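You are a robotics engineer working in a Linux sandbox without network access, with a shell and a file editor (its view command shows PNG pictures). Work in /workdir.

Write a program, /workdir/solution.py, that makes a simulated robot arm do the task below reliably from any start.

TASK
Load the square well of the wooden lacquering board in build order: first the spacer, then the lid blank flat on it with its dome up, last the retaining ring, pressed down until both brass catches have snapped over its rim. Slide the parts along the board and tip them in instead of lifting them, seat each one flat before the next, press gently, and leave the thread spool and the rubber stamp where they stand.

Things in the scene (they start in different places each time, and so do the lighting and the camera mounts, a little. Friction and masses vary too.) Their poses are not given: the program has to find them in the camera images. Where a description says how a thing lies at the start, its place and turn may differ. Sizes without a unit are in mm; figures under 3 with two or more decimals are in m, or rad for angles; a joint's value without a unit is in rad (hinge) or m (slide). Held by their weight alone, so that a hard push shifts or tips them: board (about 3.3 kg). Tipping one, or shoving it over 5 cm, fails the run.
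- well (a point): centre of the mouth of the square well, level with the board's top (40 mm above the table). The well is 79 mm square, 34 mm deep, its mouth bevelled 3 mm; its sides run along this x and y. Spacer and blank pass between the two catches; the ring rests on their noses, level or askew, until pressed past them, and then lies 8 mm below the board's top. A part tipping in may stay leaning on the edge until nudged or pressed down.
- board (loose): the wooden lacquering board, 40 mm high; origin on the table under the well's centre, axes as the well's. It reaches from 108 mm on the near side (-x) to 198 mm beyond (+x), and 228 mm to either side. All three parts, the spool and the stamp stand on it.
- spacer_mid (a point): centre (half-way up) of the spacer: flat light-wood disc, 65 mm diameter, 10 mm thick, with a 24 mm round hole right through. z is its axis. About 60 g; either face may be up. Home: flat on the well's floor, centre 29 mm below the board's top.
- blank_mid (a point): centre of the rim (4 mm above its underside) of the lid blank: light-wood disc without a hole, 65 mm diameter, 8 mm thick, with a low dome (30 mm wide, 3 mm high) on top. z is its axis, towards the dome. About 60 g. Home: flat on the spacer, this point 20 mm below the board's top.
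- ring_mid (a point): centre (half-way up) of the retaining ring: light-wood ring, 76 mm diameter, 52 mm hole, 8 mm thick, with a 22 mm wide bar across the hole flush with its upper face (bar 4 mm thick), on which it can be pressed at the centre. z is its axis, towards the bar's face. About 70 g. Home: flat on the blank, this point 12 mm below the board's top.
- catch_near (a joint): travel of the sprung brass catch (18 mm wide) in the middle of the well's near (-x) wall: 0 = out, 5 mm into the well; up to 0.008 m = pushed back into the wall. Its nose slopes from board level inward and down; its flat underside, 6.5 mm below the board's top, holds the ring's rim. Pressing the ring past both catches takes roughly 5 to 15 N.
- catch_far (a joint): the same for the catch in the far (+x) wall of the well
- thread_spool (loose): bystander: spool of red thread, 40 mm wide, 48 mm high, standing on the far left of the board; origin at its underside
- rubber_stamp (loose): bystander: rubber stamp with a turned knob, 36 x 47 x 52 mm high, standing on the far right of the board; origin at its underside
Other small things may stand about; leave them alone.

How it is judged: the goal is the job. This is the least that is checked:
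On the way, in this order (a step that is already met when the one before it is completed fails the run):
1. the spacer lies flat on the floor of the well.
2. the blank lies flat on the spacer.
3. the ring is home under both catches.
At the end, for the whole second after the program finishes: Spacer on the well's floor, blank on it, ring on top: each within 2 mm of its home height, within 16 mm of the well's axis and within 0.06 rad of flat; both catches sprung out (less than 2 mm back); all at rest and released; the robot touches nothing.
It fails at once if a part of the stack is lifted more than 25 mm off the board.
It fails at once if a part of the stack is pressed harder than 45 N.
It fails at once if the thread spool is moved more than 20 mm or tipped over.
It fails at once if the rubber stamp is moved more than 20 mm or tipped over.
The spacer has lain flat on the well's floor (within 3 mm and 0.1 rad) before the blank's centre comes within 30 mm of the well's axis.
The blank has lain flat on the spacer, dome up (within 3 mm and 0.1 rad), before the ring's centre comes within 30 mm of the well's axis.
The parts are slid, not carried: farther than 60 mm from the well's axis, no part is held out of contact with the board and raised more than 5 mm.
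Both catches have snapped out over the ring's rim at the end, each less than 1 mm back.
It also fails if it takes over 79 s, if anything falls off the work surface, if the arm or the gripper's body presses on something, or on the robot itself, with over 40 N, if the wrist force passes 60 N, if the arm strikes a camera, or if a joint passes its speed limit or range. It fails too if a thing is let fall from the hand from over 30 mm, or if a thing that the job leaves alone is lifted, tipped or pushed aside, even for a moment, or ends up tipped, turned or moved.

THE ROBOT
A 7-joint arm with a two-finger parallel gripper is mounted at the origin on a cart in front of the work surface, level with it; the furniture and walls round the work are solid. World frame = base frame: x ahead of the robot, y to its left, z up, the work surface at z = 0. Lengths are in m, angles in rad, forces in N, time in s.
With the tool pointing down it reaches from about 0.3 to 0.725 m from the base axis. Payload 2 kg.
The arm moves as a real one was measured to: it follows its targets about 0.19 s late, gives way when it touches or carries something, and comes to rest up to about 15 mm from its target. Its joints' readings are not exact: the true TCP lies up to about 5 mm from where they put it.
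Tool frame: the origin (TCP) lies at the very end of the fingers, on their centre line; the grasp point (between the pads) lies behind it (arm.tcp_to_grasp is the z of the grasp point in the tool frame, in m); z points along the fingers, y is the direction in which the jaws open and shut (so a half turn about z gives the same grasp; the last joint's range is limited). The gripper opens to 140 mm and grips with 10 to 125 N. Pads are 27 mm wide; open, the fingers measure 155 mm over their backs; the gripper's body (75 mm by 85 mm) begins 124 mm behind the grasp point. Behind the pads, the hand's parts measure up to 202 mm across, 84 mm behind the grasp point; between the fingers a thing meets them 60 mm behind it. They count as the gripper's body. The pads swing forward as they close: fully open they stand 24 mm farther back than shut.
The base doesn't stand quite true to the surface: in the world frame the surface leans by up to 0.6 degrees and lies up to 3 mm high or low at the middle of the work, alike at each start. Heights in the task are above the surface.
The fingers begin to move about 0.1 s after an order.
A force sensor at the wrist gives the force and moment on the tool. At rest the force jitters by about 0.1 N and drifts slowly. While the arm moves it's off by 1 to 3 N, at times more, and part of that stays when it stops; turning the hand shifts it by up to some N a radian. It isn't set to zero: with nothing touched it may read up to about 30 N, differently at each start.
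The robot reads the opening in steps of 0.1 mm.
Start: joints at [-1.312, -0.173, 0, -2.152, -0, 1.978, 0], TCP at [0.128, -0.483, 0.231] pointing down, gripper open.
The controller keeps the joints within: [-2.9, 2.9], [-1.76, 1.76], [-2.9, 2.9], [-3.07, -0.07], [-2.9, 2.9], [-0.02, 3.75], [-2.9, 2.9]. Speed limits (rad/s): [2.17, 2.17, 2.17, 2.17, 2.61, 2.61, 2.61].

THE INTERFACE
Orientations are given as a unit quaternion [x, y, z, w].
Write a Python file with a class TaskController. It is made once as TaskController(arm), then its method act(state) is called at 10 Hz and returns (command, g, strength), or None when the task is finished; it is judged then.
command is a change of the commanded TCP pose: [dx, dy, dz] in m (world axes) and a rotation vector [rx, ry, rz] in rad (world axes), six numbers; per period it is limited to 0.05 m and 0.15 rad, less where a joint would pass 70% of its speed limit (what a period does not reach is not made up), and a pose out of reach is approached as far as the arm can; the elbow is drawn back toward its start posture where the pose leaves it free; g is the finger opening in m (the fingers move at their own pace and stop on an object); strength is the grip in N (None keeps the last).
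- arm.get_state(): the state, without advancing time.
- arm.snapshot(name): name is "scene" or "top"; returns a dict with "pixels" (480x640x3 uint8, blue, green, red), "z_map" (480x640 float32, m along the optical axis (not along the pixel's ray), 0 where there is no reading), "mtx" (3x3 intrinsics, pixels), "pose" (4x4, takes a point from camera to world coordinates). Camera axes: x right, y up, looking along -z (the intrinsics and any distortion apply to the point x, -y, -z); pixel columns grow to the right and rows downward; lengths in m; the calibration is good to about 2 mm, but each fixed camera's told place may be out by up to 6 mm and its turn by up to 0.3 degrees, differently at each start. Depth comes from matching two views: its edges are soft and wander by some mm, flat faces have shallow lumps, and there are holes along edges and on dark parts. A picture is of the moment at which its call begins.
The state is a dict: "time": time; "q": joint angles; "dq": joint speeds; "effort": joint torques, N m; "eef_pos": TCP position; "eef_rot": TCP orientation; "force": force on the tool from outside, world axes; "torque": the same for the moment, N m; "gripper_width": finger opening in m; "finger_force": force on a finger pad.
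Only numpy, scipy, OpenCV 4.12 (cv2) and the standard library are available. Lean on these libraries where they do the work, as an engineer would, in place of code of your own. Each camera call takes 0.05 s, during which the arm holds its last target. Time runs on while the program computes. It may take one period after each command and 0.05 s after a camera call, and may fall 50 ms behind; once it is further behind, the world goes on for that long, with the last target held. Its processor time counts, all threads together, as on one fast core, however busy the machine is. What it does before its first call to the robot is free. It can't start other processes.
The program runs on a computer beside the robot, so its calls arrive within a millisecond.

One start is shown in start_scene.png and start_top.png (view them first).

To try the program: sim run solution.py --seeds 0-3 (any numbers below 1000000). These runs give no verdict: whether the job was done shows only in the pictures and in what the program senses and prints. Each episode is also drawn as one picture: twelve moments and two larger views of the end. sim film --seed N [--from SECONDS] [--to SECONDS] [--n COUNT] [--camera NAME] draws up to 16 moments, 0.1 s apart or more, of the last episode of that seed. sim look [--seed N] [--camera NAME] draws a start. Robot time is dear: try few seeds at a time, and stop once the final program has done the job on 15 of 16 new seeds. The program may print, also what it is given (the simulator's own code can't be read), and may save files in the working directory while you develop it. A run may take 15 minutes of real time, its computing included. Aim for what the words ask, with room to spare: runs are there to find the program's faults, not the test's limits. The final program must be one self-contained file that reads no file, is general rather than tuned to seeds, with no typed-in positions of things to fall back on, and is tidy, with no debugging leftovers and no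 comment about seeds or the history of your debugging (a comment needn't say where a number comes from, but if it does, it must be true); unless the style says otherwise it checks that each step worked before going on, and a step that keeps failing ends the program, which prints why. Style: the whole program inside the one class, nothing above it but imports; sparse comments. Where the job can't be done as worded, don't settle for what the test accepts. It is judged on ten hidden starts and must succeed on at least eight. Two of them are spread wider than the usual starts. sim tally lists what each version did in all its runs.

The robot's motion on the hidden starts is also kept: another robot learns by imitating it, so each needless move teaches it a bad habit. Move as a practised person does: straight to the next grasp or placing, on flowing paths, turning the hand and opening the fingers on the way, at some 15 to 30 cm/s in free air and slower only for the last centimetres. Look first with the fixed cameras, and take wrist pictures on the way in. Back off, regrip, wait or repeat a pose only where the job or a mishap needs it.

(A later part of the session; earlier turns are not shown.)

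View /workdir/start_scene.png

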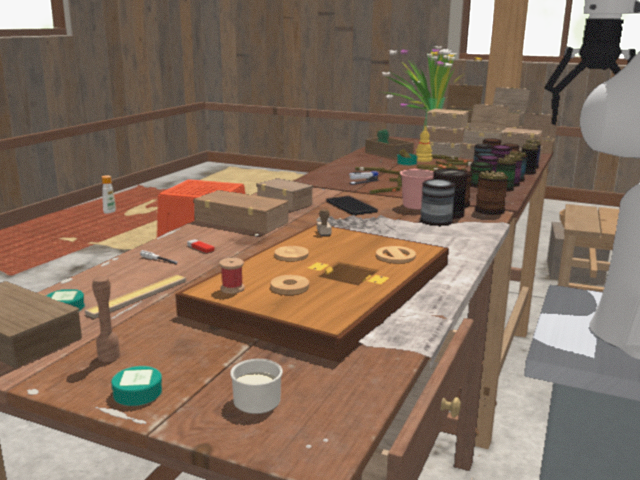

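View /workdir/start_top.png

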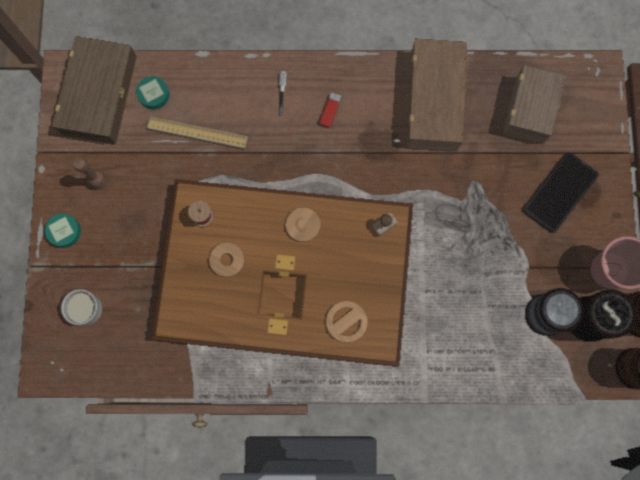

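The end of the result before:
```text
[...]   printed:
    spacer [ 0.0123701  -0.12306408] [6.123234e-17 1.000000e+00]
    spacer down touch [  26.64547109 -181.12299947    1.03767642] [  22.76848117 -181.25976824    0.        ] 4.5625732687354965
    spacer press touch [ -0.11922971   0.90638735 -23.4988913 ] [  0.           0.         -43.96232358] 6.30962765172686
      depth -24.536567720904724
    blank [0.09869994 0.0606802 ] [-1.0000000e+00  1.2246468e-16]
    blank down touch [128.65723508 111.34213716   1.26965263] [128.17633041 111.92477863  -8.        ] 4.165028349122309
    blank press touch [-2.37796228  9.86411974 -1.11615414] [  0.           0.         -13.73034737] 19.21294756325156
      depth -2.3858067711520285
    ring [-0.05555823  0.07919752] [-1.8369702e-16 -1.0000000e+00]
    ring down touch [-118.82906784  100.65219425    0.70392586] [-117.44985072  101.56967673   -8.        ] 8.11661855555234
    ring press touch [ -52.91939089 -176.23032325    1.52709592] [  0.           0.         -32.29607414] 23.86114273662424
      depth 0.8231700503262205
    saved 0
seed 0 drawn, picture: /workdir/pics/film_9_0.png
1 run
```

View /workdir/pics/film_9_0.png

```bash
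cd /workdir; cat > dump.py <<'E'
import pickle,sys,numpy as np
from scipy.spatial.transform import Rotation as R
np.set_printoptions(precision=1,suppress=True,linewidth=200,floatmode='fixed',sign=' ')
d=pickle.load(open('runs/r%03d.pkl'%int(sys.argv[1]),'rb'))
a,b=(float(x) for x in (sys.argv[2:4] or (0,99)))
f0=d['log'][0]['force']
f=lambda v:' '.join('%6.1f'%x for x in v)
for l in d['log']:
    if a<=l['time']<=b:
        re=(R.from_quat(l['eef_rot'])*R.from_quat(l['cmdrot']).inv()).as_rotvec()
        print('%5.2f %-13s'%(l['time'],l['tag']),'g',f(l['goal']*[1e3,1e3,1e3,57.3]),'|h',f(l['hand']*1e3),'|trim',f(l['trim']*1e3),'|F',f(l['force']-f0),'|r',f(re*57.3),'w%.0f'%(l['gripper_width']*1e3))
E
python3 dump.py 0 0 20; sim tally
```

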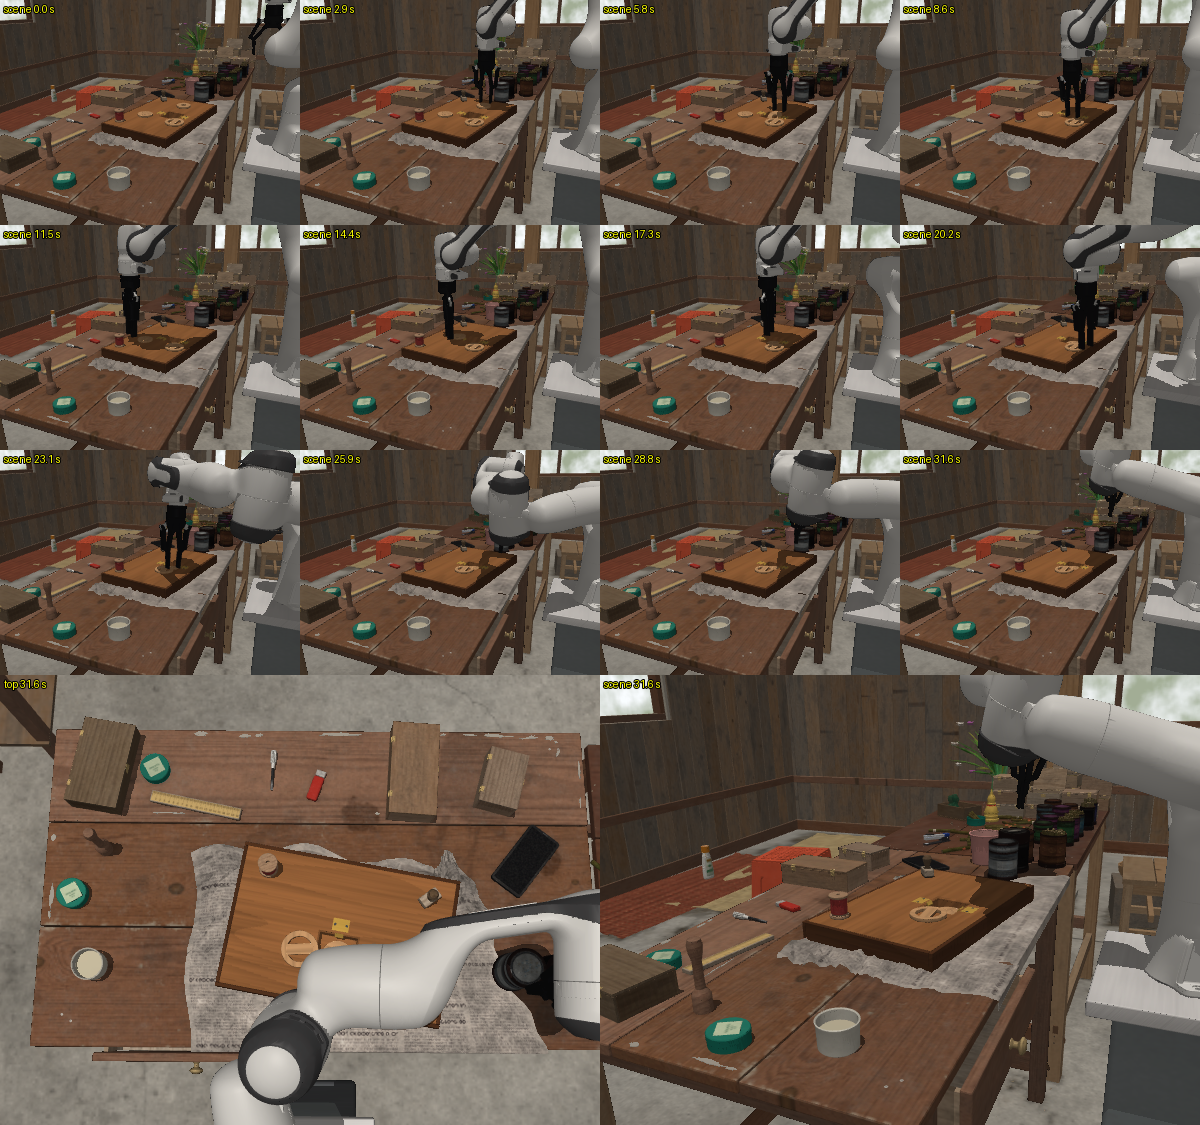

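```text
 0.28 spacer fly    g -264.5 -460.5  189.1  -64.5 |h -266.3 -462.2  189.6 |trim    0.2    0.2   -0.0 |F    0.0    0.0    0.0 |r    0.4    0.2    0.1 w140
 0.38 spacer fly    g -259.3 -455.4  187.8  -64.8 |h -266.2 -462.2  189.6 |trim    0.4    0.4   -0.1 |F   -0.2    0.1    0.0 |r    0.4    0.2    0.4 w140
 0.48 spacer fly    g -250.7 -447.1  185.6  -65.3 |h -265.8 -462.0  189.6 |trim    0.6    0.6   -0.2 |F   -0.3   -0.2   -0.3 |r    0.4    0.2    0.9 w118
 0.58 spacer fly    g -238.7 -435.4  182.2  -65.9 |h -263.7 -460.9  189.5 |trim    1.0    1.1   -0.3 |F   -1.7    0.1   -0.6 |r    0.4    0.2    1.7 w93
 0.68 spacer fly    g -223.2 -420.4  177.8  -66.7 |h -258.7 -457.0  188.3 |trim    1.6    1.9   -0.6 |F   -2.3   -0.0    0.3 |r    0.5    0.4    2.5 w68
 0.78 spacer fly    g -206.0 -403.6  172.5  -67.7 |h -249.7 -448.9  185.4 |trim    2.4    2.6   -0.9 |F   -2.3   -0.4    0.4 |r    0.7    0.6    3.1 w43
 0.88 spacer fly    g -188.7 -386.8  167.0  -68.6 |h -236.1 -437.1  181.4 |trim    3.1    3.4   -1.1 |F   -1.8   -1.1   -0.5 |r    0.8    0.8    3.5 w40
 0.98 spacer fly    g -171.5 -370.0  161.1  -69.5 |h -218.4 -421.5  176.4 |trim    3.9    4.1   -1.4 |F   -1.5   -1.1   -1.3 |r    0.8    1.0    3.7 w40
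 1.08 spacer fly    g -154.3 -353.3  155.0  -70.4 |h -199.0 -403.4  170.8 |trim    4.4    4.9   -1.6 |F   -0.1    1.6    0.7 |r    0.8    1.0    3.9 w40
 1.18 spacer fly    g -137.2 -336.7  148.5  -71.3 |h -179.9 -384.6  165.0 |trim    4.6    5.6   -1.9 |F    0.8   -0.5    0.2 |r    0.7    1.1    4.0 w40
 1.28 spacer fly    g -120.1 -320.2  141.6  -72.2 |h -161.8 -366.2  158.9 |trim    4.7    6.4   -2.1 |F   -0.9    0.4    0.3 |r    0.6    1.1    4.1 w40
 1.38 spacer fly    g -103.2 -303.7  134.3  -73.1 |h -144.6 -348.1  152.7 |trim    4.8    7.1   -2.3 |F    1.2    1.7    0.2 |r    0.5    1.1    4.1 w40
 1.48 spacer fly    g  -86.4 -287.3  126.5  -74.0 |h -128.6 -330.2  146.9 |trim    5.1    7.6   -2.7 |F    1.0    0.6    0.5 |r    0.3    1.1    4.0 w40
 1.58 spacer fly    g  -69.7 -271.1  118.1  -74.9 |h -113.1 -312.4  141.4 |trim    5.5    7.9   -3.3 |F    0.2    1.2    0.5 |r    0.0    1.0    4.0 w40
 1.68 spacer fly    g  -53.2 -255.1  109.0  -75.8 |h  -97.4 -295.0  135.3 |trim    6.2    8.1   -4.1 |F    0.1    0.1   -0.3 |r   -0.2    1.0    4.0 w40
 1.78 spacer fly    g  -37.0 -239.4   99.0  -76.7 |h  -81.0 -277.8  127.9 |trim    6.9    8.1   -4.8 |F   -1.5    1.0   -0.5 |r   -0.4    0.9    3.9 w40
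 1.88 spacer fly    g  -21.2 -224.0   87.8  -77.5 |h  -64.2 -260.5  119.0 |trim    7.5    8.0   -5.6 |F    1.5   -0.3   -0.1 |r   -0.4    0.6    3.8 w40
 1.98 spacer fly    g   -6.1 -209.3   74.9  -78.3 |h  -48.0 -242.5  108.2 |trim    8.2    7.5   -6.3 |F    0.8   -0.5    0.4 |r   -0.2    0.3    3.6 w40
 2.08 spacer fly    g    7.2 -196.4   60.3  -79.0 |h  -32.7 -224.6   96.2 |trim    9.0    6.8   -6.9 |F    0.6    0.0   -0.1 |r    0.0   -0.0    3.2 w40
 2.18 spacer fly    g   16.3 -187.6   46.0  -79.5 |h  -18.0 -208.8   84.0 |trim    9.7    6.0   -7.5 |F   -0.2    0.5   -0.6 |r    0.1   -0.1    2.8 w40
 2.28 spacer fly    g   21.0 -183.0   33.5  -79.8 |h   -3.7 -195.2   71.1 |trim   10.5    5.3   -8.3 |F    2.4    1.4    0.8 |r    0.1   -0.1    2.2 w40
 2.38 spacer fly    g   22.6 -181.5   24.5  -79.9 |h    8.9 -183.9   57.0 |trim   11.0    4.5   -9.0 |F    1.0   -0.6   -0.6 |r    0.1   -0.1    1.7 w40
 2.48 spacer fly    g   22.8 -181.3   20.0  -79.9 |h   18.5 -175.3   42.2 |trim   11.1    3.8   -9.6 |F    1.4    0.2   -0.5 |r    0.3   -0.1    1.3 w40
 2.58 spacer settle g   22.8 -181.3   18.0  -79.9 |h   24.2 -170.7   28.3 |trim   10.8    3.0   -9.6 |F    1.5    0.4   -0.3 |r    0.5   -0.0    1.0 w40
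 2.68 spacer settle g   22.8 -181.3   16.0  -79.9 |h   26.5 -169.9   17.4 |trim   10.2    2.3   -9.0 |F    1.4    0.2   -1.3 |r    0.8    0.1    0.8 w40
 2.78 spacer settle g   22.8 -181.3   14.0  -79.9 |h   27.0 -171.4   10.7 |trim    9.6    1.5   -8.2 |F    2.2   -0.1   -1.8 |r    1.0    0.2    0.6 w40
 2.88 spacer settle g   22.8 -181.3   12.0  -79.9 |h   27.0 -173.4    7.9 |trim    8.9    0.8   -7.5 |F    1.3   -0.8   -0.2 |r    1.1    0.3    0.4 w40
 2.98 spacer down   g   22.8 -181.3   10.0  -79.9 |h   26.9 -175.1    7.2 |trim    8.1   -0.2   -7.5 |F    1.2   -0.4    0.1 |r    1.0    0.3    0.3 w40
 3.08 spacer down   g   22.8 -181.3    8.0  -79.9 |h   26.8 -176.2    7.0 |trim    7.3   -1.2   -7.5 |F    1.6    0.2    0.1 |r    0.9    0.3    0.2 w40
 3.18 spacer down   g   22.8 -181.3    6.0  -79.9 |h   26.8 -177.2    6.7 |trim    6.5   -2.1   -7.5 |F    1.3   -0.3   -0.3 |r    0.8    0.3    0.2 w40
 3.28 spacer down   g   22.8 -181.3    4.0  -79.9 |h   26.8 -178.3    5.7 |trim    5.7   -2.6   -7.5 |F    1.4   -0.2    0.1 |r    0.7    0.3    0.1 w40
 3.38 spacer down   g   22.8 -181.3    2.0  -79.9 |h   26.7 -179.6    4.1 |trim    4.9   -3.0   -7.5 |F    1.1   -0.3   -0.3 |r    0.6    0.3    0.0 w40
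 3.48 spacer down   g   22.8 -181.3    0.0  -79.9 |h   26.5 -180.7    2.2 |trim    4.2   -3.1   -7.5 |F    1.1    0.3   -0.0 |r    0.6    0.4   -0.1 w40
 3.58 spacer push   g   22.8 -181.3    4.0  -79.9 |h   26.6 -181.1    1.0 |trim    3.4   -3.1   -7.1 |F   -2.0    0.7    4.7 |r    0.6    0.4   -0.1 w40
 3.78 spacer push   g   22.8 -181.3    4.0  -79.9 |h   26.6 -181.3    1.0 |trim    2.7   -3.1   -6.8 |F   -1.8    2.3    7.5 |r    0.5    0.4   -0.1 w40
 3.88 spacer push   g   22.4 -179.0    4.0  -79.9 |h   26.6 -181.3    1.1 |trim    1.9   -3.1   -6.2 |F   -1.4    2.6    5.7 |r    0.4    0.5   -0.0 w40
 3.98 spacer push   g   21.2 -172.2    4.0  -79.9 |h   26.6 -181.3    1.1 |trim    1.1   -3.1   -5.6 |F   -1.5    2.6    5.7 |r    0.4    0.5   -0.0 w40
 4.08 spacer push   g   19.5 -162.9    4.0  -79.9 |h   26.5 -181.2    1.1 |trim    0.3   -2.8   -5.0 |F   -0.4    0.7    4.2 |r    0.3    0.5    0.0 w40
 4.18 spacer push   g   18.2 -153.4    4.0  -79.1 |h   26.4 -181.0    1.1 |trim   -0.6   -1.8   -4.5 |F    0.2   -2.7    2.6 |r    0.2    0.5   -0.6 w40
 4.28 spacer push   g   16.7 -143.9    4.0  -78.7 |h   26.4 -179.7    1.0 |trim   -1.6   -0.8   -3.8 |F    0.6   -3.6    2.4 |r    0.1    0.4   -0.9 w40
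 4.38 spacer push   g   14.8 -134.6    4.0  -78.7 |h   25.9 -173.8    0.9 |trim   -2.6    0.2   -3.2 |F   -0.4   -2.6    2.1 |r   -0.1    0.4   -0.3 w40
 4.48 spacer push   g   12.7 -125.2    4.0  -79.0 |h   24.7 -164.0    0.9 |trim   -3.6    1.2   -2.6 |F    0.8   -2.8    1.3 |r   -0.1    0.4    0.7 w40
 4.58 spacer push   g   10.5 -115.9    4.0  -79.7 |h   22.5 -152.6    1.0 |trim   -4.6    2.2   -2.0 |F    1.6   -2.3    1.2 |r   -0.2    0.5    1.8 w40
 4.68 spacer push   g    8.1 -106.7    4.0  -80.9 |h   19.7 -140.8    1.0 |trim   -5.6    3.2   -1.4 |F    0.8   -3.5    1.9 |r   -0.3    0.6    3.1 w40
 4.83 spacer push   g    5.1  -97.6    4.0  -83.4 |h   14.6 -124.5    1.0 |trim   -6.5    4.2   -0.8 |F    1.5   -0.9    0.2 |r   -0.2    0.8    5.2 w40
 4.93 spacer push   g    1.0  -90.1    4.0  -88.6 |h   11.3 -116.0    1.0 |trim   -7.1    5.2   -0.2 |F    2.2   -0.4    1.0 |r   -0.1    0.9    9.6 w40
 5.03 spacer push   g    0.5  -84.6    4.0  -89.2 |h    7.9 -107.6    1.0 |trim   -7.5    6.2    0.4 |F    2.1   -1.8   -0.1 |r   -0.1    0.9    8.6 w40
 5.13 spacer push   g    0.5  -79.9    4.0  -89.2 |h    4.0  -98.3    1.1 |trim   -7.8    7.2    1.0 |F    0.3   -1.6   -1.4 |r   -0.0    0.9    5.4 w40
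 5.23 spacer push   g    0.5  -75.1    4.0  -89.2 |h   -0.3  -89.2    1.2 |trim   -7.6    7.7    1.6 |F    2.0   -1.5   -0.4 |r   -0.0    1.0    3.1 w40
 5.33 spacer push   g    0.5  -70.3    4.0  -89.2 |h   -3.4  -81.1    1.4 |trim   -6.8    7.5    2.1 |F    1.8   -0.5   -0.7 |r   -0.0    1.1    2.0 w40
 5.43 spacer push   g    0.5  -65.5    4.0  -89.2 |h   -4.6  -74.7    2.0 |trim   -5.8    7.1    2.5 |F    1.6   -0.5   -0.2 |r   -0.0    1.1    1.6 w40
 5.53 spacer push   g    0.5  -60.7    4.0  -89.2 |h   -4.4  -69.7    2.9 |trim   -4.8    6.6    2.8 |F    2.0   -0.8    0.3 |r   -0.1    1.1    1.4 w40
 5.68 spacer push   g    0.5  -55.9    4.0  -89.2 |h   -3.3  -63.1    3.7 |trim   -4.1    6.2    2.8 |F    2.4   -0.1    0.6 |r   -0.1    1.0    1.3 w40
 5.78 spacer push   g    0.5  -51.2    4.0  -89.2 |h   -2.9  -59.6    3.8 |trim   -3.4    6.0    2.9 |F    2.1   -1.4    0.2 |r   -0.1    1.0    1.3 w40
 5.88 spacer push   g    0.5  -46.4    4.0  -89.2 |h   -2.6  -56.0    3.8 |trim   -2.7    5.8    2.9 |F    1.9   -1.3    0.6 |r   -0.1    1.0    1.2 w40
 5.98 spacer push   g    0.5  -44.1    4.0  -89.2 |h   -2.2  -51.7    3.8 |trim   -2.2    5.5    3.0 |F    2.3   -0.5    0.3 |r   -0.1    1.0    1.2 w40
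 6.08 spacer wait   g    0.5  -44.1    4.0  -89.2 |h   -1.8  -47.0    3.9 |trim   -1.7    5.2    3.0 |F    2.0   -0.1   -0.4 |r   -0.1    1.0    1.2 w40
 6.18 spacer wait   g    0.5  -44.1    4.0  -89.2 |h   -1.5  -43.0    3.9 |trim   -1.3    4.8    3.0 |F    1.7   -0.4    0.3 |r   -0.1    0.9    1.2 w40
 6.28 spacer wait   g    0.5  -44.1    4.0  -89.2 |h   -1.3  -40.9    3.9 |trim   -1.0    4.2    3.0 |F    1.4   -0.3   -0.2 |r   -0.2    0.9    1.3 w40
 6.38 spacer wait   g    0.5  -44.1    4.0  -89.2 |h   -1.4  -40.8    3.9 |trim   -0.6    3.5    3.1 |F    2.0   -0.4   -0.2 |r   -0.2    1.0    1.2 w40
 6.48 spacer wait   g    0.5  -44.1    4.0  -89.2 |h   -1.4  -41.8    3.8 |trim   -0.2    3.1    3.1 |F    1.5   -0.7   -0.2 |r   -0.2    1.0    1.1 w40
 6.58 spacer over   g    0.5  -44.0    6.0  -89.2 |h   -1.5  -43.0    3.8 |trim    0.2    2.8    3.2 |F    1.7   -0.8   -0.1 |r   -0.2    1.0    1.0 w40
 6.73 spacer over   g    0.5  -41.8   11.3  -89.2 |h   -1.6  -44.0    3.8 |trim    0.7    2.8    3.2 |F    2.0   -0.6   -0.0 |r   -0.2    1.0    0.9 w40
 6.83 spacer over   g    0.4  -35.2   16.8  -89.2 |h   -1.6  -44.2    3.9 |trim    1.1    2.9    3.7 |F    1.7   -0.6   -0.2 |r   -0.2    1.0    0.9 w40
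 6.93 spacer over   g    0.3  -26.9   19.7  -89.2 |h   -0.5  -43.7    5.2 |trim    1.3    3.2    4.7 |F    1.6   -0.8   -0.0 |r   -0.3    0.8    0.9 w40
 7.03 spacer over   g    0.2  -18.2   20.8  -89.2 |h    2.2  -41.0    8.7 |trim    1.0    3.8    5.7 |F    2.3   -1.9   -0.1 |r   -0.4    0.4    1.0 w40
 7.13 spacer over   g    0.1   -9.4   20.1  -89.2 |h    5.6  -35.2   13.4 |trim   -0.0    4.8    6.7 |F    1.4   -0.8    1.0 |r   -0.5   -0.2    1.1 w40
 7.23 spacer over   g    0.0   -2.0   17.0  -89.2 |h    7.5  -26.9   17.5 |trim   -1.0    5.8    7.2 |F    1.9    0.2   -0.2 |r   -0.6   -0.5    1.1 w40
 7.33 spacer over   g    0.0    0.0   13.0  -89.2 |h    8.0  -17.3   20.4 |trim   -2.0    6.7    7.2 |F    2.3   -1.0    0.1 |r   -0.6   -0.6    1.2 w40
 7.43 spacer press  g    0.0    0.0   10.0  -89.2 |h    8.3   -7.5   21.5 |trim   -3.0    7.2    7.2 |F    1.8    0.5    0.3 |r   -0.6   -0.7    1.2 w40
 7.53 spacer press  g    0.0    0.0    7.0  -89.2 |h    7.4    0.2   20.9 |trim   -4.0    7.0    7.2 |F    2.3    0.5    0.1 |r   -0.6   -0.7    1.2 w40
 7.63 spacer press  g    0.0    0.0    4.0  -89.2 |h    5.0    4.1   19.4 |trim   -5.0    6.2    7.2 |F    1.9   -0.1   -0.2 |r   -0.5   -0.4    1.2 w40
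 7.73 spacer press  g    0.0    0.0    1.0  -89.2 |h    1.9    5.0   17.4 |trim   -5.4    5.2    7.2 |F    1.8    0.3   -0.0 |r   -0.5   -0.2    1.2 w40
 7.83 spacer press  g    0.0    0.0   -2.0  -89.2 |h   -1.2    4.3   15.2 |trim   -5.2    4.3    7.2 |F    2.0   -0.1    0.0 |r   -0.4    0.1    1.1 w40
 7.93 spacer press  g    0.0    0.0   -5.0  -89.2 |h   -4.0    3.0   13.2 |trim   -4.4    3.7    7.2 |F    1.8    0.4    0.3 |r   -0.4    0.4    1.0 w40
 8.03 spacer press  g    0.0    0.0   -8.0  -89.2 |h   -5.8    1.8   11.0 |trim   -3.4    3.4    7.2 |F    1.7   -0.9   -0.3 |r   -0.3    0.6    0.9 w40
 8.13 spacer press  g    0.0    0.0  -11.0  -89.2 |h   -6.0    1.2    8.5 |trim   -2.4    3.1    7.2 |F    1.7   -0.8   -0.2 |r   -0.3    0.7    0.7 w40
 8.23 spacer press  g    0.0    0.0  -14.0  -89.2 |h   -5.5    0.9    5.6 |trim   -1.4    2.9    7.2 |F    1.9   -0.5    0.5 |r   -0.2    0.6    0.7 w40
 8.33 spacer press  g    0.0    0.0  -17.0  -89.2 |h   -4.9    0.9    2.5 |trim   -0.4    2.8    7.2 |F    2.0   -1.6    0.4 |r   -0.2    0.6    0.6 w40
 8.43 spacer press  g    0.0    0.0  -20.0  -89.2 |h   -4.5    1.0   -0.9 |trim    0.5    2.5    7.2 |F    1.4   -1.0   -0.0 |r   -0.1    0.6    0.6 w40
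 8.53 spacer press  g    0.0    0.0  -23.0  -89.2 |h   -4.0    1.1   -4.1 |trim    1.3    2.3    7.2 |F    2.0   -0.2   -0.4 |r   -0.0    0.6    0.6 w40
 8.63 spacer press  g    0.0    0.0  -26.0  -89.2 |h   -3.6    1.2   -7.3 |trim    2.0    2.1    7.2 |F    2.1   -1.4   -0.7 |r    0.0    0.6    0.6 w40
 8.73 spacer press  g    0.0    0.0  -29.0  -89.2 |h   -3.2    1.2  -10.4 |trim    2.7    1.8    7.2 |F    2.6   -0.5    0.3 |r    0.1    0.6    0.5 w40
 8.83 spacer press  g    0.0    0.0  -32.0  -89.2 |h   -2.8    1.2  -13.5 |trim    3.2    1.6    7.2 |F    1.8   -0.5   -0.5 |r    0.1    0.6    0.5 w40
 8.93 spacer press  g    0.0    0.0  -35.0  -89.2 |h   -2.4    1.2  -16.5 |trim    3.7    1.4    7.2 |F    1.0   -0.6    0.2 |r    0.1    0.6    0.5 w40
 9.03 spacer press  g    0.0    0.0  -38.0  -89.2 |h   -2.1    1.1  -19.5 |trim    4.1    1.1    7.2 |F    1.9   -1.1    0.9 |r    0.2    0.5    0.4 w40
 9.13 spacer press  g    0.0    0.0  -41.0  -89.2 |h   -1.8    1.0  -22.6 |trim    4.5    0.9    7.2 |F    2.1   -0.8    0.3 |r    0.2    0.5    0.4 w40
 9.23 spacer press  g    0.0    0.0  -44.0  -89.2 |h   -0.5    0.9  -23.4 |trim    4.6    0.8    7.2 |F    1.7   -0.4    1.6 |r    0.2    0.4    0.4 w40
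 9.33 spacer up     g    0.0    0.0  -41.2  -89.2 |h   -0.1    0.9  -23.5 |trim    4.6    0.6    7.2 |F   -0.0    0.2    6.6 |r    0.2    0.3    0.4 w40
 9.48 spacer up     g    0.0    0.0  -35.1  -89.2 |h   -0.1    0.9  -23.5 |trim    4.6    0.5    7.2 |F   -0.7    0.3    8.2 |r    0.1    0.3    0.4 w40
 9.58 spacer up     g    0.0    0.0  -25.9  -89.2 |h    0.0    0.9  -23.5 |trim    4.6    0.4    7.2 |F    0.0    0.1    6.1 |r    0.1    0.3    0.4 w40
 9.68 spacer up     g    0.0    0.0  -16.5  -89.2 |h    0.3    0.8  -23.4 |trim    4.6    0.2    7.2 |F    1.4   -0.3    1.7 |r    0.1    0.3    0.4 w40
 9.78 spacer up     g    0.0    0.0   -7.1  -89.2 |h    1.2    0.4  -22.8 |trim    4.4    0.2    7.2 |F    1.6   -0.6   -0.4 |r    0.1    0.2    0.4 w40
 9.88 spacer up     g    0.0    0.0    2.3  -89.2 |h    4.5   -0.0  -20.6 |trim    3.7    0.2    7.2 |F    1.5   -0.9   -0.8 |r    0.0   -0.1    0.3 w40
 9.98 spacer up     g    0.0    0.0   11.7  -89.2 |h    7.6   -0.5  -15.7 |trim    3.0    0.2    7.2 |F    0.7    0.1   -1.5 |r   -0.1   -0.3    0.3 w40
10.08 spacer up     g    0.0    0.0   21.0  -89.2 |h    7.5   -1.0   -8.7 |trim    2.2    0.4    7.2 |F    1.8   -0.0   -1.1 |r   -0.1   -0.2    0.3 w40
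10.18 blank fly     g    0.1    0.1   23.5  -89.2 |h    7.8   -1.5    0.6 |trim    1.5    0.6    8.0 |F    1.7    0.3   -0.6 |r   -0.3   -0.2    0.3 w40
10.28 blank fly     g    1.6    1.4   30.2  -89.6 |h    8.8   -1.9   11.5 |trim    0.7    0.9    8.7 |F    1.4   -1.2   -0.1 |r   -0.4   -0.3    0.7 w40
10.38 blank fly     g    7.3    6.4   39.2  -91.0 |h    9.3   -2.1   21.1 |trim   -0.0    1.2    9.0 |F    2.0   -0.7   -0.0 |r   -0.6   -0.5    2.1 w40
10.48 blank fly     g   18.1   15.8   47.5  -93.5 |h    8.8   -1.9   28.2 |trim   -0.8    1.6    8.9 |F    2.2   -0.9    0.1 |r   -0.7   -0.5    4.8 w40
10.58 blank fly     g   33.4   29.2   53.7  -97.2 |h    9.5   -0.3   35.2 |trim   -1.4    2.3    8.9 |F    1.1   -1.3    0.2 |r   -0.8   -0.5    8.0 w40
10.68 blank fly     g   51.5   45.0   57.0 -101.5 |h   13.9    4.2   43.7 |trim   -1.5    3.1    9.0 |F    2.1   -1.8    1.4 |r   -0.8   -0.5   10.7 w40
10.78 blank fly     g   69.8   61.0   57.5 -105.9 |h   22.4   13.2   54.2 |trim   -0.7    3.8    8.5 |F   -0.3   -3.1   -0.1 |r   -0.9   -0.7   12.4 w40
10.88 blank fly     g   88.1   76.9   55.1 -110.3 |h   34.7   27.3   64.9 |trim    0.0    4.6    7.8 |F    1.9   -2.3    1.2 |r   -0.9   -1.1   13.3 w40
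10.98 blank fly     g  104.9   91.6   49.7 -114.3 |h   50.3   45.2   72.3 |trim    0.8    5.3    7.0 |F    2.7   -2.1    1.0 |r   -0.8   -1.5   13.3 w40
11.08 blank fly     g  117.6  102.7   41.9 -117.4 |h   67.5   64.4   74.6 |trim    1.5    6.1    6.3 |F    3.0   -2.5   -0.4 |r   -0.5   -1.8   12.1 w40
11.18 blank fly     g  125.1  109.2   32.5 -119.2 |h   85.0   82.8   71.6 |trim    2.3    6.5    5.5 |F    2.1   -0.8   -0.5 |r   -0.1   -1.9    9.7 w40
11.28 blank fly     g  127.8  111.6   24.3 -119.8 |h  101.1   99.3   64.0 |trim    3.0    6.4    4.8 |F    3.0   -1.9    1.3 |r    0.3   -1.8    6.7 w40
11.38 blank fly     g  128.2  111.9   20.0 -119.9 |h  113.5  112.3   52.7 |trim    3.8    5.6    4.0 |F    4.2   -2.7    0.1 |r    0.8   -1.5    4.0 w40
11.48 blank settle  g  128.2  111.9   18.0 -119.9 |h  120.4  120.0   40.0 |trim    4.5    4.9    3.3 |F    4.5   -1.7   -1.6 |r    1.0   -1.0    2.2 w40
11.58 blank settle  g  128.2  111.9   16.0 -119.9 |h  123.4  122.2   29.0 |trim    5.2    4.1    2.5 |F    3.7   -1.9   -1.0 |r    1.1   -0.3    1.3 w40
11.68 blank settle  g  128.2  111.9   14.0 -119.9 |h  124.9  121.0   21.9 |trim    5.7    3.4    2.1 |F    4.0   -3.4    0.1 |r    1.1    0.1    0.9 w40
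11.78 blank settle  g  128.2  111.9   12.0 -119.9 |h  126.1  118.9   18.7 |trim    6.0    2.6    1.8 |F    4.2   -3.3   -0.2 |r    1.0    0.3    0.7 w40
11.88 blank down    g  128.2  111.9   10.0 -119.9 |h  126.9  117.1   17.5 |trim    6.3    1.6    1.8 |F    3.6   -3.2   -0.4 |r    1.0    0.4    0.5 w40
11.98 blank down    g  128.2  111.9    8.0 -119.9 |h  127.0  116.0   16.6 |trim    6.5    0.8    1.8 |F    4.1   -2.8    0.1 |r    0.9    0.4    0.5 w40
12.08 blank down    g  128.2  111.9    6.0 -119.9 |h  126.7  115.1   15.3 |trim    6.8    0.2    1.8 |F    4.0   -2.7   -0.1 |r    0.9    0.5    0.4 w40
12.18 blank down    g  128.2  111.9    4.0 -119.9 |h  126.3  114.2   13.7 |trim    7.2   -0.3    1.8 |F    3.9   -2.7    0.1 |r    0.8    0.7    0.4 w40
12.28 blank down    g  128.2  111.9    2.0 -119.9 |h  126.5  113.3   11.8 |trim    7.6   -0.5    1.8 |F    3.7   -2.5   -0.3 |r    0.8    0.7    0.3 w40
12.38 blank down    g  128.2  111.9    0.0 -119.9 |h  126.8  112.6    9.8 |trim    7.8   -0.7    1.8 |F    3.5   -2.4   -0.1 |r    0.7    0.7    0.2 w40
12.48 blank down    g  128.2  111.9   -2.0 -119.9 |h  127.2  112.0    7.6 |trim    8.0   -0.7    1.8 |F    3.6   -2.3    0.2 |r    0.7    0.7    0.2 w40
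12.58 blank down    g  128.2  111.9   -4.0 -119.9 |h  127.5  111.6    5.6 |trim    8.2   -0.6    1.8 |F    3.8   -2.5   -0.2 |r    0.7    0.7    0.2 w40
12.68 blank down    g  128.2  111.9   -6.0 -119.9 |h  127.7  111.4    3.5 |trim    8.3   -0.5    1.8 |F    3.6   -3.0   -0.2 |r    0.6    0.7    0.1 w40
12.78 blank down    g  128.2  111.9   -8.0 -119.9 |h  128.0  111.3    1.5 |trim    8.3   -0.4    1.8 |F    3.4   -2.6    0.1 |r    0.6    0.7    0.1 w40
12.88 blank push    g  128.2  111.9    4.3 -119.9 |h  128.7  111.3    1.3 |trim    8.2   -0.3    0.8 |F    2.1   -2.6    3.7 |r    0.6    0.6    0.2 w40
13.08 blank push    g  128.2  111.9    4.3 -119.9 |h  128.7  111.3    1.3 |trim    8.1   -0.2    0.4 |F    1.9   -2.8    3.7 |r    0.5    0.6    0.2 w40
13.18 blank push    g  127.0  109.9    4.3 -119.9 |h  129.2  111.5    1.6 |trim    7.9   -0.1    0.9 |F    3.4   -2.5   -0.2 |r    0.5    0.6    0.2 w40
13.28 blank push    g  123.5  103.9    4.3 -119.9 |h  130.9  111.8    3.0 |trim    7.4   -0.1    1.2 |F    3.7   -2.8   -0.4 |r    0.5    0.4    0.2 w40
13.38 blank push    g  118.8   95.5    4.3 -119.9 |h  131.8  111.5    3.6 |trim    6.5   -0.2    1.3 |F    3.9   -2.5    0.0 |r    0.4    0.3    0.2 w40
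13.48 blank push    g  113.8   87.3    4.3 -119.7 |h  132.2  109.4    3.5 |trim    5.5   -0.8    1.5 |F    3.2   -1.9    0.1 |r    0.4    0.3   -0.2 w40
13.58 blank push    g  109.3   78.7    4.3 -120.2 |h  131.8  104.4    2.9 |trim    4.5   -1.8    1.7 |F    4.3   -2.4   -0.1 |r    0.2    0.4    0.0 w40
13.68 blank push    g  105.1   70.1    4.3 -121.3 |h  128.5   96.7    1.6 |trim    3.5   -2.8    2.3 |F    4.8   -2.3   -0.1 |r   -0.0    0.7    1.1 w40
13.78 blank push    g  101.0   61.4    4.3 -123.0 |h  125.0   88.1    1.4 |trim    2.5   -3.8    2.8 |F    4.0   -2.7    0.7 |r   -0.2    0.8    2.6 w40
13.88 blank push    g   97.1   52.5    4.3 -125.6 |h  119.7   77.7    1.4 |trim    1.5   -4.7    3.4 |F    2.9   -3.6   -0.8 |r   -0.3    0.9    4.6 w40
13.98 blank push    g   93.7   43.5    4.3 -129.6 |h  114.3   66.2    1.8 |trim    0.5   -4.9    3.9 |F    3.0   -2.9    1.5 |r   -0.4    1.1    7.6 w40
14.13 blank push    g   91.3   34.7    4.3 -135.7 |h  106.8   49.7    2.9 |trim   -0.5   -4.6    4.2 |F    3.5   -3.3   -0.4 |r   -0.5    1.2   12.1 w40
14.23 blank push    g   90.5   28.0    4.3 -142.4 |h  102.7   41.7    3.7 |trim   -1.5   -4.3    4.3 |F    3.7   -3.1   -0.7 |r   -0.5    1.2   16.4 w40
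14.33 blank push    g   90.4   22.4    4.3 -149.0 |h   98.8   34.2    4.3 |trim   -2.5   -3.7    4.3 |F    4.2   -3.4    0.6 |r   -0.5    1.3   18.9 w40
14.43 blank push    g   90.5   17.3    4.3 -155.6 |h   95.6   26.6    4.7 |trim   -3.4   -2.9    4.2 |F    3.9   -3.7   -1.6 |r   -0.5    1.3   20.0 w40
14.53 blank push    g   90.5   12.5    4.3 -162.2 |h   92.9   19.6    5.0 |trim   -3.9   -1.9    4.1 |F    4.7   -4.2    0.2 |r   -0.4    1.3   20.4 w40
14.63 blank push    g   90.3    7.8    4.3 -168.9 |h   91.1   13.8    5.2 |trim   -4.1   -0.9    3.9 |F    4.3   -6.0   -0.7 |r   -0.4    1.3   20.6 w40
14.73 blank push    g   89.4    3.4    4.3 -175.1 |h   89.9    8.9    5.2 |trim   -4.0    0.1    3.7 |F    3.9   -6.2    0.3 |r   -0.3    1.3   20.3 w40
14.83 blank push    g   84.9    2.5    4.3 -176.3 |h   88.3    4.2    4.7 |trim   -3.6    1.1    3.6 |F    3.2   -6.3   -0.8 |r   -0.2    1.3   16.0 w40
14.98 blank push    g   80.0    2.5    4.3 -176.3 |h   84.7    0.5    5.1 |trim   -2.7    1.6    3.4 |F    3.2   -7.5   -0.7 |r   -0.1    1.2   10.5 w40
15.08 blank push    g   75.2    2.5    4.3 -176.3 |h   82.4    2.5    5.9 |trim   -2.3    1.6    3.1 |F    3.4   -6.6    0.1 |r   -0.1    1.2    8.7 w40
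15.18 blank push    g   70.4    2.5    4.3 -176.3 |h   79.4    4.7    5.8 |trim   -1.9    1.2    2.8 |F    3.9   -6.4    0.0 |r   -0.2    1.3    7.8 w40
15.28 blank push    g   65.6    2.5    4.3 -176.3 |h   76.4    5.6    4.5 |trim   -1.8    0.6    2.8 |F    4.0   -6.7    0.1 |r   -0.3    1.4    7.4 w40
15.38 blank push    g   60.8    2.5    4.3 -176.3 |h   73.6    4.5    2.6 |trim   -2.0    0.2    3.1 |F    4.2   -7.6    0.2 |r   -0.5    1.5    7.2 w40
15.48 blank push    g   56.0    2.5    4.3 -176.3 |h   70.0    2.6    1.1 |trim   -2.5    0.2    3.8 |F    3.7   -6.8    1.0 |r   -0.7    1.6    7.1 w40
15.58 blank push    g   51.1    2.5    4.3 -176.3 |h   66.6    1.5    1.2 |trim   -3.3    0.4    4.4 |F    3.9   -8.0   -0.1 |r   -0.7    1.5    7.0 w40
15.68 blank push    g   46.4    2.5    4.3 -176.3 |h   61.1    0.2    1.3 |trim   -3.9    0.9    5.0 |F    4.5   -7.5   -0.6 |r   -0.7    1.7    6.8 w40
15.83 blank push    g   44.0    2.5    4.3 -176.3 |h   53.0   -0.4    2.2 |trim   -4.4    1.4    5.4 |F    4.1   -6.8   -0.1 |r   -0.8    1.7    6.8 w40
15.93 blank wait    g   44.0    2.5    4.3 -176.3 |h   48.6   -0.2    3.0 |trim   -4.8    2.0    5.6 |F    4.0   -7.2   -0.5 |r   -0.8    1.7    6.8 w40
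16.03 blank wait    g   44.0    2.5    4.3 -176.3 |h   44.7    0.0    3.9 |trim   -4.8    2.5    5.7 |F    4.2   -7.6    0.2 |r   -0.9    1.7    6.9 w40
16.13 blank wait    g   44.0    2.5    4.3 -176.3 |h   41.4    1.1    4.6 |trim   -4.3    2.8    5.6 |F    3.6   -7.2   -0.4 |r   -0.8    1.7    6.9 w40
16.23 blank wait    g   44.0    2.5    4.3 -176.3 |h   39.5    2.3    5.0 |trim   -3.4    2.8    5.5 |F    3.6   -7.2   -0.4 |r   -0.8    1.7    7.0 w40
16.33 blank wait    g   44.0    2.5    4.3 -176.3 |h   39.0    3.1    5.1 |trim   -2.4    2.7    5.3 |F    3.6   -7.2   -0.0 |r   -0.8    1.7    7.0 w40
16.43 blank over    g   43.9    2.5    6.2 -176.3 |h   39.1    3.6    5.2 |trim   -1.4    2.5    5.2 |F    3.3   -7.6   -0.0 |r   -0.7    1.7    7.0 w40
16.58 blank over    g   41.7    2.4   11.5 -176.3 |h   39.2    3.9    5.2 |trim   -0.5    2.2    5.0 |F    3.7   -7.1   -0.1 |r   -0.6    1.6    6.8 w40
16.68 blank over    g   35.1    2.0   17.0 -176.3 |h   39.3    3.6    5.3 |trim    0.4    2.0    5.3 |F    3.3   -6.9   -0.5 |r   -0.6    1.6    6.8 w40
16.78 blank over    g   26.8    1.6   19.9 -176.3 |h   40.2    1.8    6.9 |trim    0.9    2.1    5.9 |F    3.3   -6.8   -0.6 |r   -0.8    1.5    6.7 w40
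16.88 blank over    g   18.1    1.0   21.0 -176.3 |h   42.0   -1.6   11.4 |trim   -0.0    2.9    6.6 |F    5.0   -7.6   -0.2 |r   -1.3    1.1    6.5 w40
16.98 blank over    g    9.4    0.5   20.4 -176.3 |h   41.5   -4.9   17.7 |trim   -1.0    3.9    6.8 |F    4.5   -7.6    0.4 |r   -1.8    0.7    6.3 w40
17.08 blank over    g    2.0    0.1   17.2 -176.3 |h   37.2   -6.2   23.4 |trim   -2.0    4.9    6.3 |F    4.2   -8.2    1.4 |r   -2.1    0.4    6.3 w40
17.18 blank over    g    0.0    0.0   13.3 -176.3 |h   29.7   -5.5   27.0 |trim   -3.0    5.9    5.3 |F    3.3   -7.0    0.7 |r   -2.2    0.3    6.4 w40
17.28 blank press   g    0.0    0.0   10.3 -176.3 |h   19.5   -3.8   27.2 |trim   -4.0    6.7    5.3 |F    3.1   -7.4    1.0 |r   -2.0    0.5    6.5 w40
17.38 blank press   g    0.0    0.0    7.3 -176.3 |h    8.5    0.0   23.4 |trim   -5.0    6.7    5.3 |F    3.1   -7.6   -0.7 |r   -1.6    1.1    6.7 w40
17.48 blank press   g    0.0    0.0    4.3 -176.3 |h    1.4    3.5   18.0 |trim   -5.3    6.0    5.3 |F    4.2   -5.8   -1.4 |r   -1.2    1.4    6.7 w40
17.58 blank press   g    0.0    0.0    1.3 -176.3 |h   -2.5    4.9   14.0 |trim   -4.8    5.0    5.3 |F    3.6   -7.0   -0.8 |r   -1.0    1.5    6.4 w40
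17.68 blank press   g    0.0    0.0   -1.7 -176.3 |h   -4.2    7.0   11.3 |trim   -3.9    4.0    5.3 |F    2.7   -6.8   -0.1 |r   -0.6    1.4    6.1 w40
17.78 blank press   g    0.0    0.0   -4.7 -176.3 |h   -4.6    9.7    9.0 |trim   -3.0    3.0    5.3 |F    3.3   -7.1   -0.1 |r   -0.1    1.2    5.9 w40
17.88 blank press   g    0.0    0.0   -7.7 -176.3 |h   -4.2   11.1    6.8 |trim   -2.2    2.0    5.3 |F    3.9   -6.8   -0.1 |r    0.3    1.1    5.8 w40
17.98 blank press   g    0.0    0.0  -10.7 -176.3 |h   -3.7   10.9    4.1 |trim   -1.5    1.0    5.3 |F    2.9   -6.8    0.0 |r    0.6    1.0    5.7 w40
18.08 blank press   g    0.0    0.0  -13.7 -176.3 |h   -3.4    9.9    0.9 |trim   -0.8    0.0    5.3 |F    3.8   -6.9   -0.2 |r    0.7    0.9    5.7 w40
18.18 blank up      g    0.0    0.0  -11.7 -176.3 |h   -2.4    9.9   -1.1 |trim   -0.4   -0.7    5.3 |F   -6.6   -7.0   20.2 |r    0.9    0.9    5.8 w40
18.33 blank up      g    0.0    0.0   -5.6 -176.3 |h   -2.1    9.7   -1.7 |trim   -0.1   -1.5    5.3 |F   -6.4   -6.0   21.0 |r    1.7    0.9    6.2 w40
18.43 blank up      g    0.0    0.0    3.3 -176.3 |h   -2.1    9.6   -1.7 |trim    0.2   -2.2    5.3 |F   -5.6   -5.3   17.9 |r    1.9    0.9    6.3 w40
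18.53 blank up      g    0.0    0.0   12.3 -176.3 |h   -2.1    9.5   -1.5 |trim    0.5   -3.0    5.3 |F   -4.1   -4.8   13.4 |r    1.9    0.9    6.2 w40
18.63 blank up      g    0.0    0.0   21.3 -176.3 |h   -1.4    7.7    0.3 |trim    0.7   -3.7    5.3 |F    3.6   -5.9   -1.0 |r    1.6    0.9    6.3 w40
18.73 ring fly      g   -0.1    0.1   23.5 -176.3 |h    1.2    0.5    5.2 |trim    0.5   -3.8    5.8 |F    3.5   -7.2   -0.0 |r    0.4    0.7    6.4 w40
18.83 ring fly      g   -1.3    1.1   29.7 -176.5 |h    5.8   -6.0   13.2 |trim   -0.2   -3.0    6.5 |F    3.4   -6.1    0.3 |r   -0.7    0.2    6.5 w40
18.93 ring fly      g   -6.0    5.2   38.5 -177.5 |h    8.8   -7.1   20.7 |trim   -1.0   -2.3    6.7 |F    4.4   -6.7   -0.3 |r   -1.1   -0.3    7.4 w40
19.03 ring fly      g  -15.5   13.4   47.0 -179.4 |h    8.0   -5.9   26.9 |trim   -1.7   -1.5    6.8 |F    3.6   -7.4    0.3 |r   -0.9   -0.4    9.2 w40
19.13 ring fly      g  -29.4   25.4   53.4 -182.2 |h    3.5   -1.8   32.9 |trim   -2.5   -0.8    7.1 |F    3.0   -9.1    0.3 |r   -0.2   -0.1   11.6 w40
19.23 ring fly      g  -46.6   40.3   57.0 -185.6 |h   -4.1    8.9   38.8 |trim   -3.2   -0.6    7.8 |F    2.3   -8.0    0.4 |r    1.4    0.3   13.3 w40
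19.33 ring fly      g  -64.2   55.5   57.5 -189.2 |h  -14.9   23.5   44.2 |trim   -4.0   -1.0    8.6 |F    3.3   -9.5   -1.9 |r    2.9    0.5   14.7 w40
19.43 ring fly      g  -81.6   70.6   54.9 -192.7 |h  -29.3   41.0   48.9 |trim   -4.7   -1.8    9.3 |F    3.1   -8.1   -0.4 |r    3.8    0.8   16.1 w40
19.53 ring fly      g  -97.2   84.0   49.2 -195.8 |h  -46.2   59.6   52.6 |trim   -5.5   -2.5   10.0 |F    2.5   -9.0   -0.2 |r    4.3    1.1   16.6 w40
19.63 ring fly      g -108.5   93.8   41.1 -198.1 |h  -65.2   79.0   54.4 |trim   -6.2   -3.3   10.3 |F    2.4   -6.6   -0.2 |r    4.6    1.4   15.8 w40
19.73 ring fly      g -115.0   99.4   31.8 -199.4 |h  -85.8   97.6   54.3 |trim   -7.0   -4.0    9.8 |F    1.3   -7.6    0.2 |r    5.3    1.8   14.0 w40
19.83 ring fly      g -117.2  101.3   24.0 -199.8 |h -103.7  112.2   51.2 |trim   -7.0   -4.8    9.1 |F    0.7   -8.1   -1.6 |r    5.6    2.0   11.8 w40
19.93 ring fly      g -117.4  101.6   20.0 -199.9 |h -114.4  117.6   45.1 |trim   -6.7   -5.5    8.3 |F    1.7   -7.9    0.0 |r    4.6    1.8    9.8 w40
version 1, cap.py: 8 runs, on seeds 0-7; peak wrist force 0 N, highest fall 0 mm, largest shift of a thing to be left alone 0 mm
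version 2, exp.py: 1 runs, on seeds 0; peak wrist force 28 N, highest fall 6 mm, largest shift of a thing to be left alone 0 mm
The program as it stands hasn't run.
```

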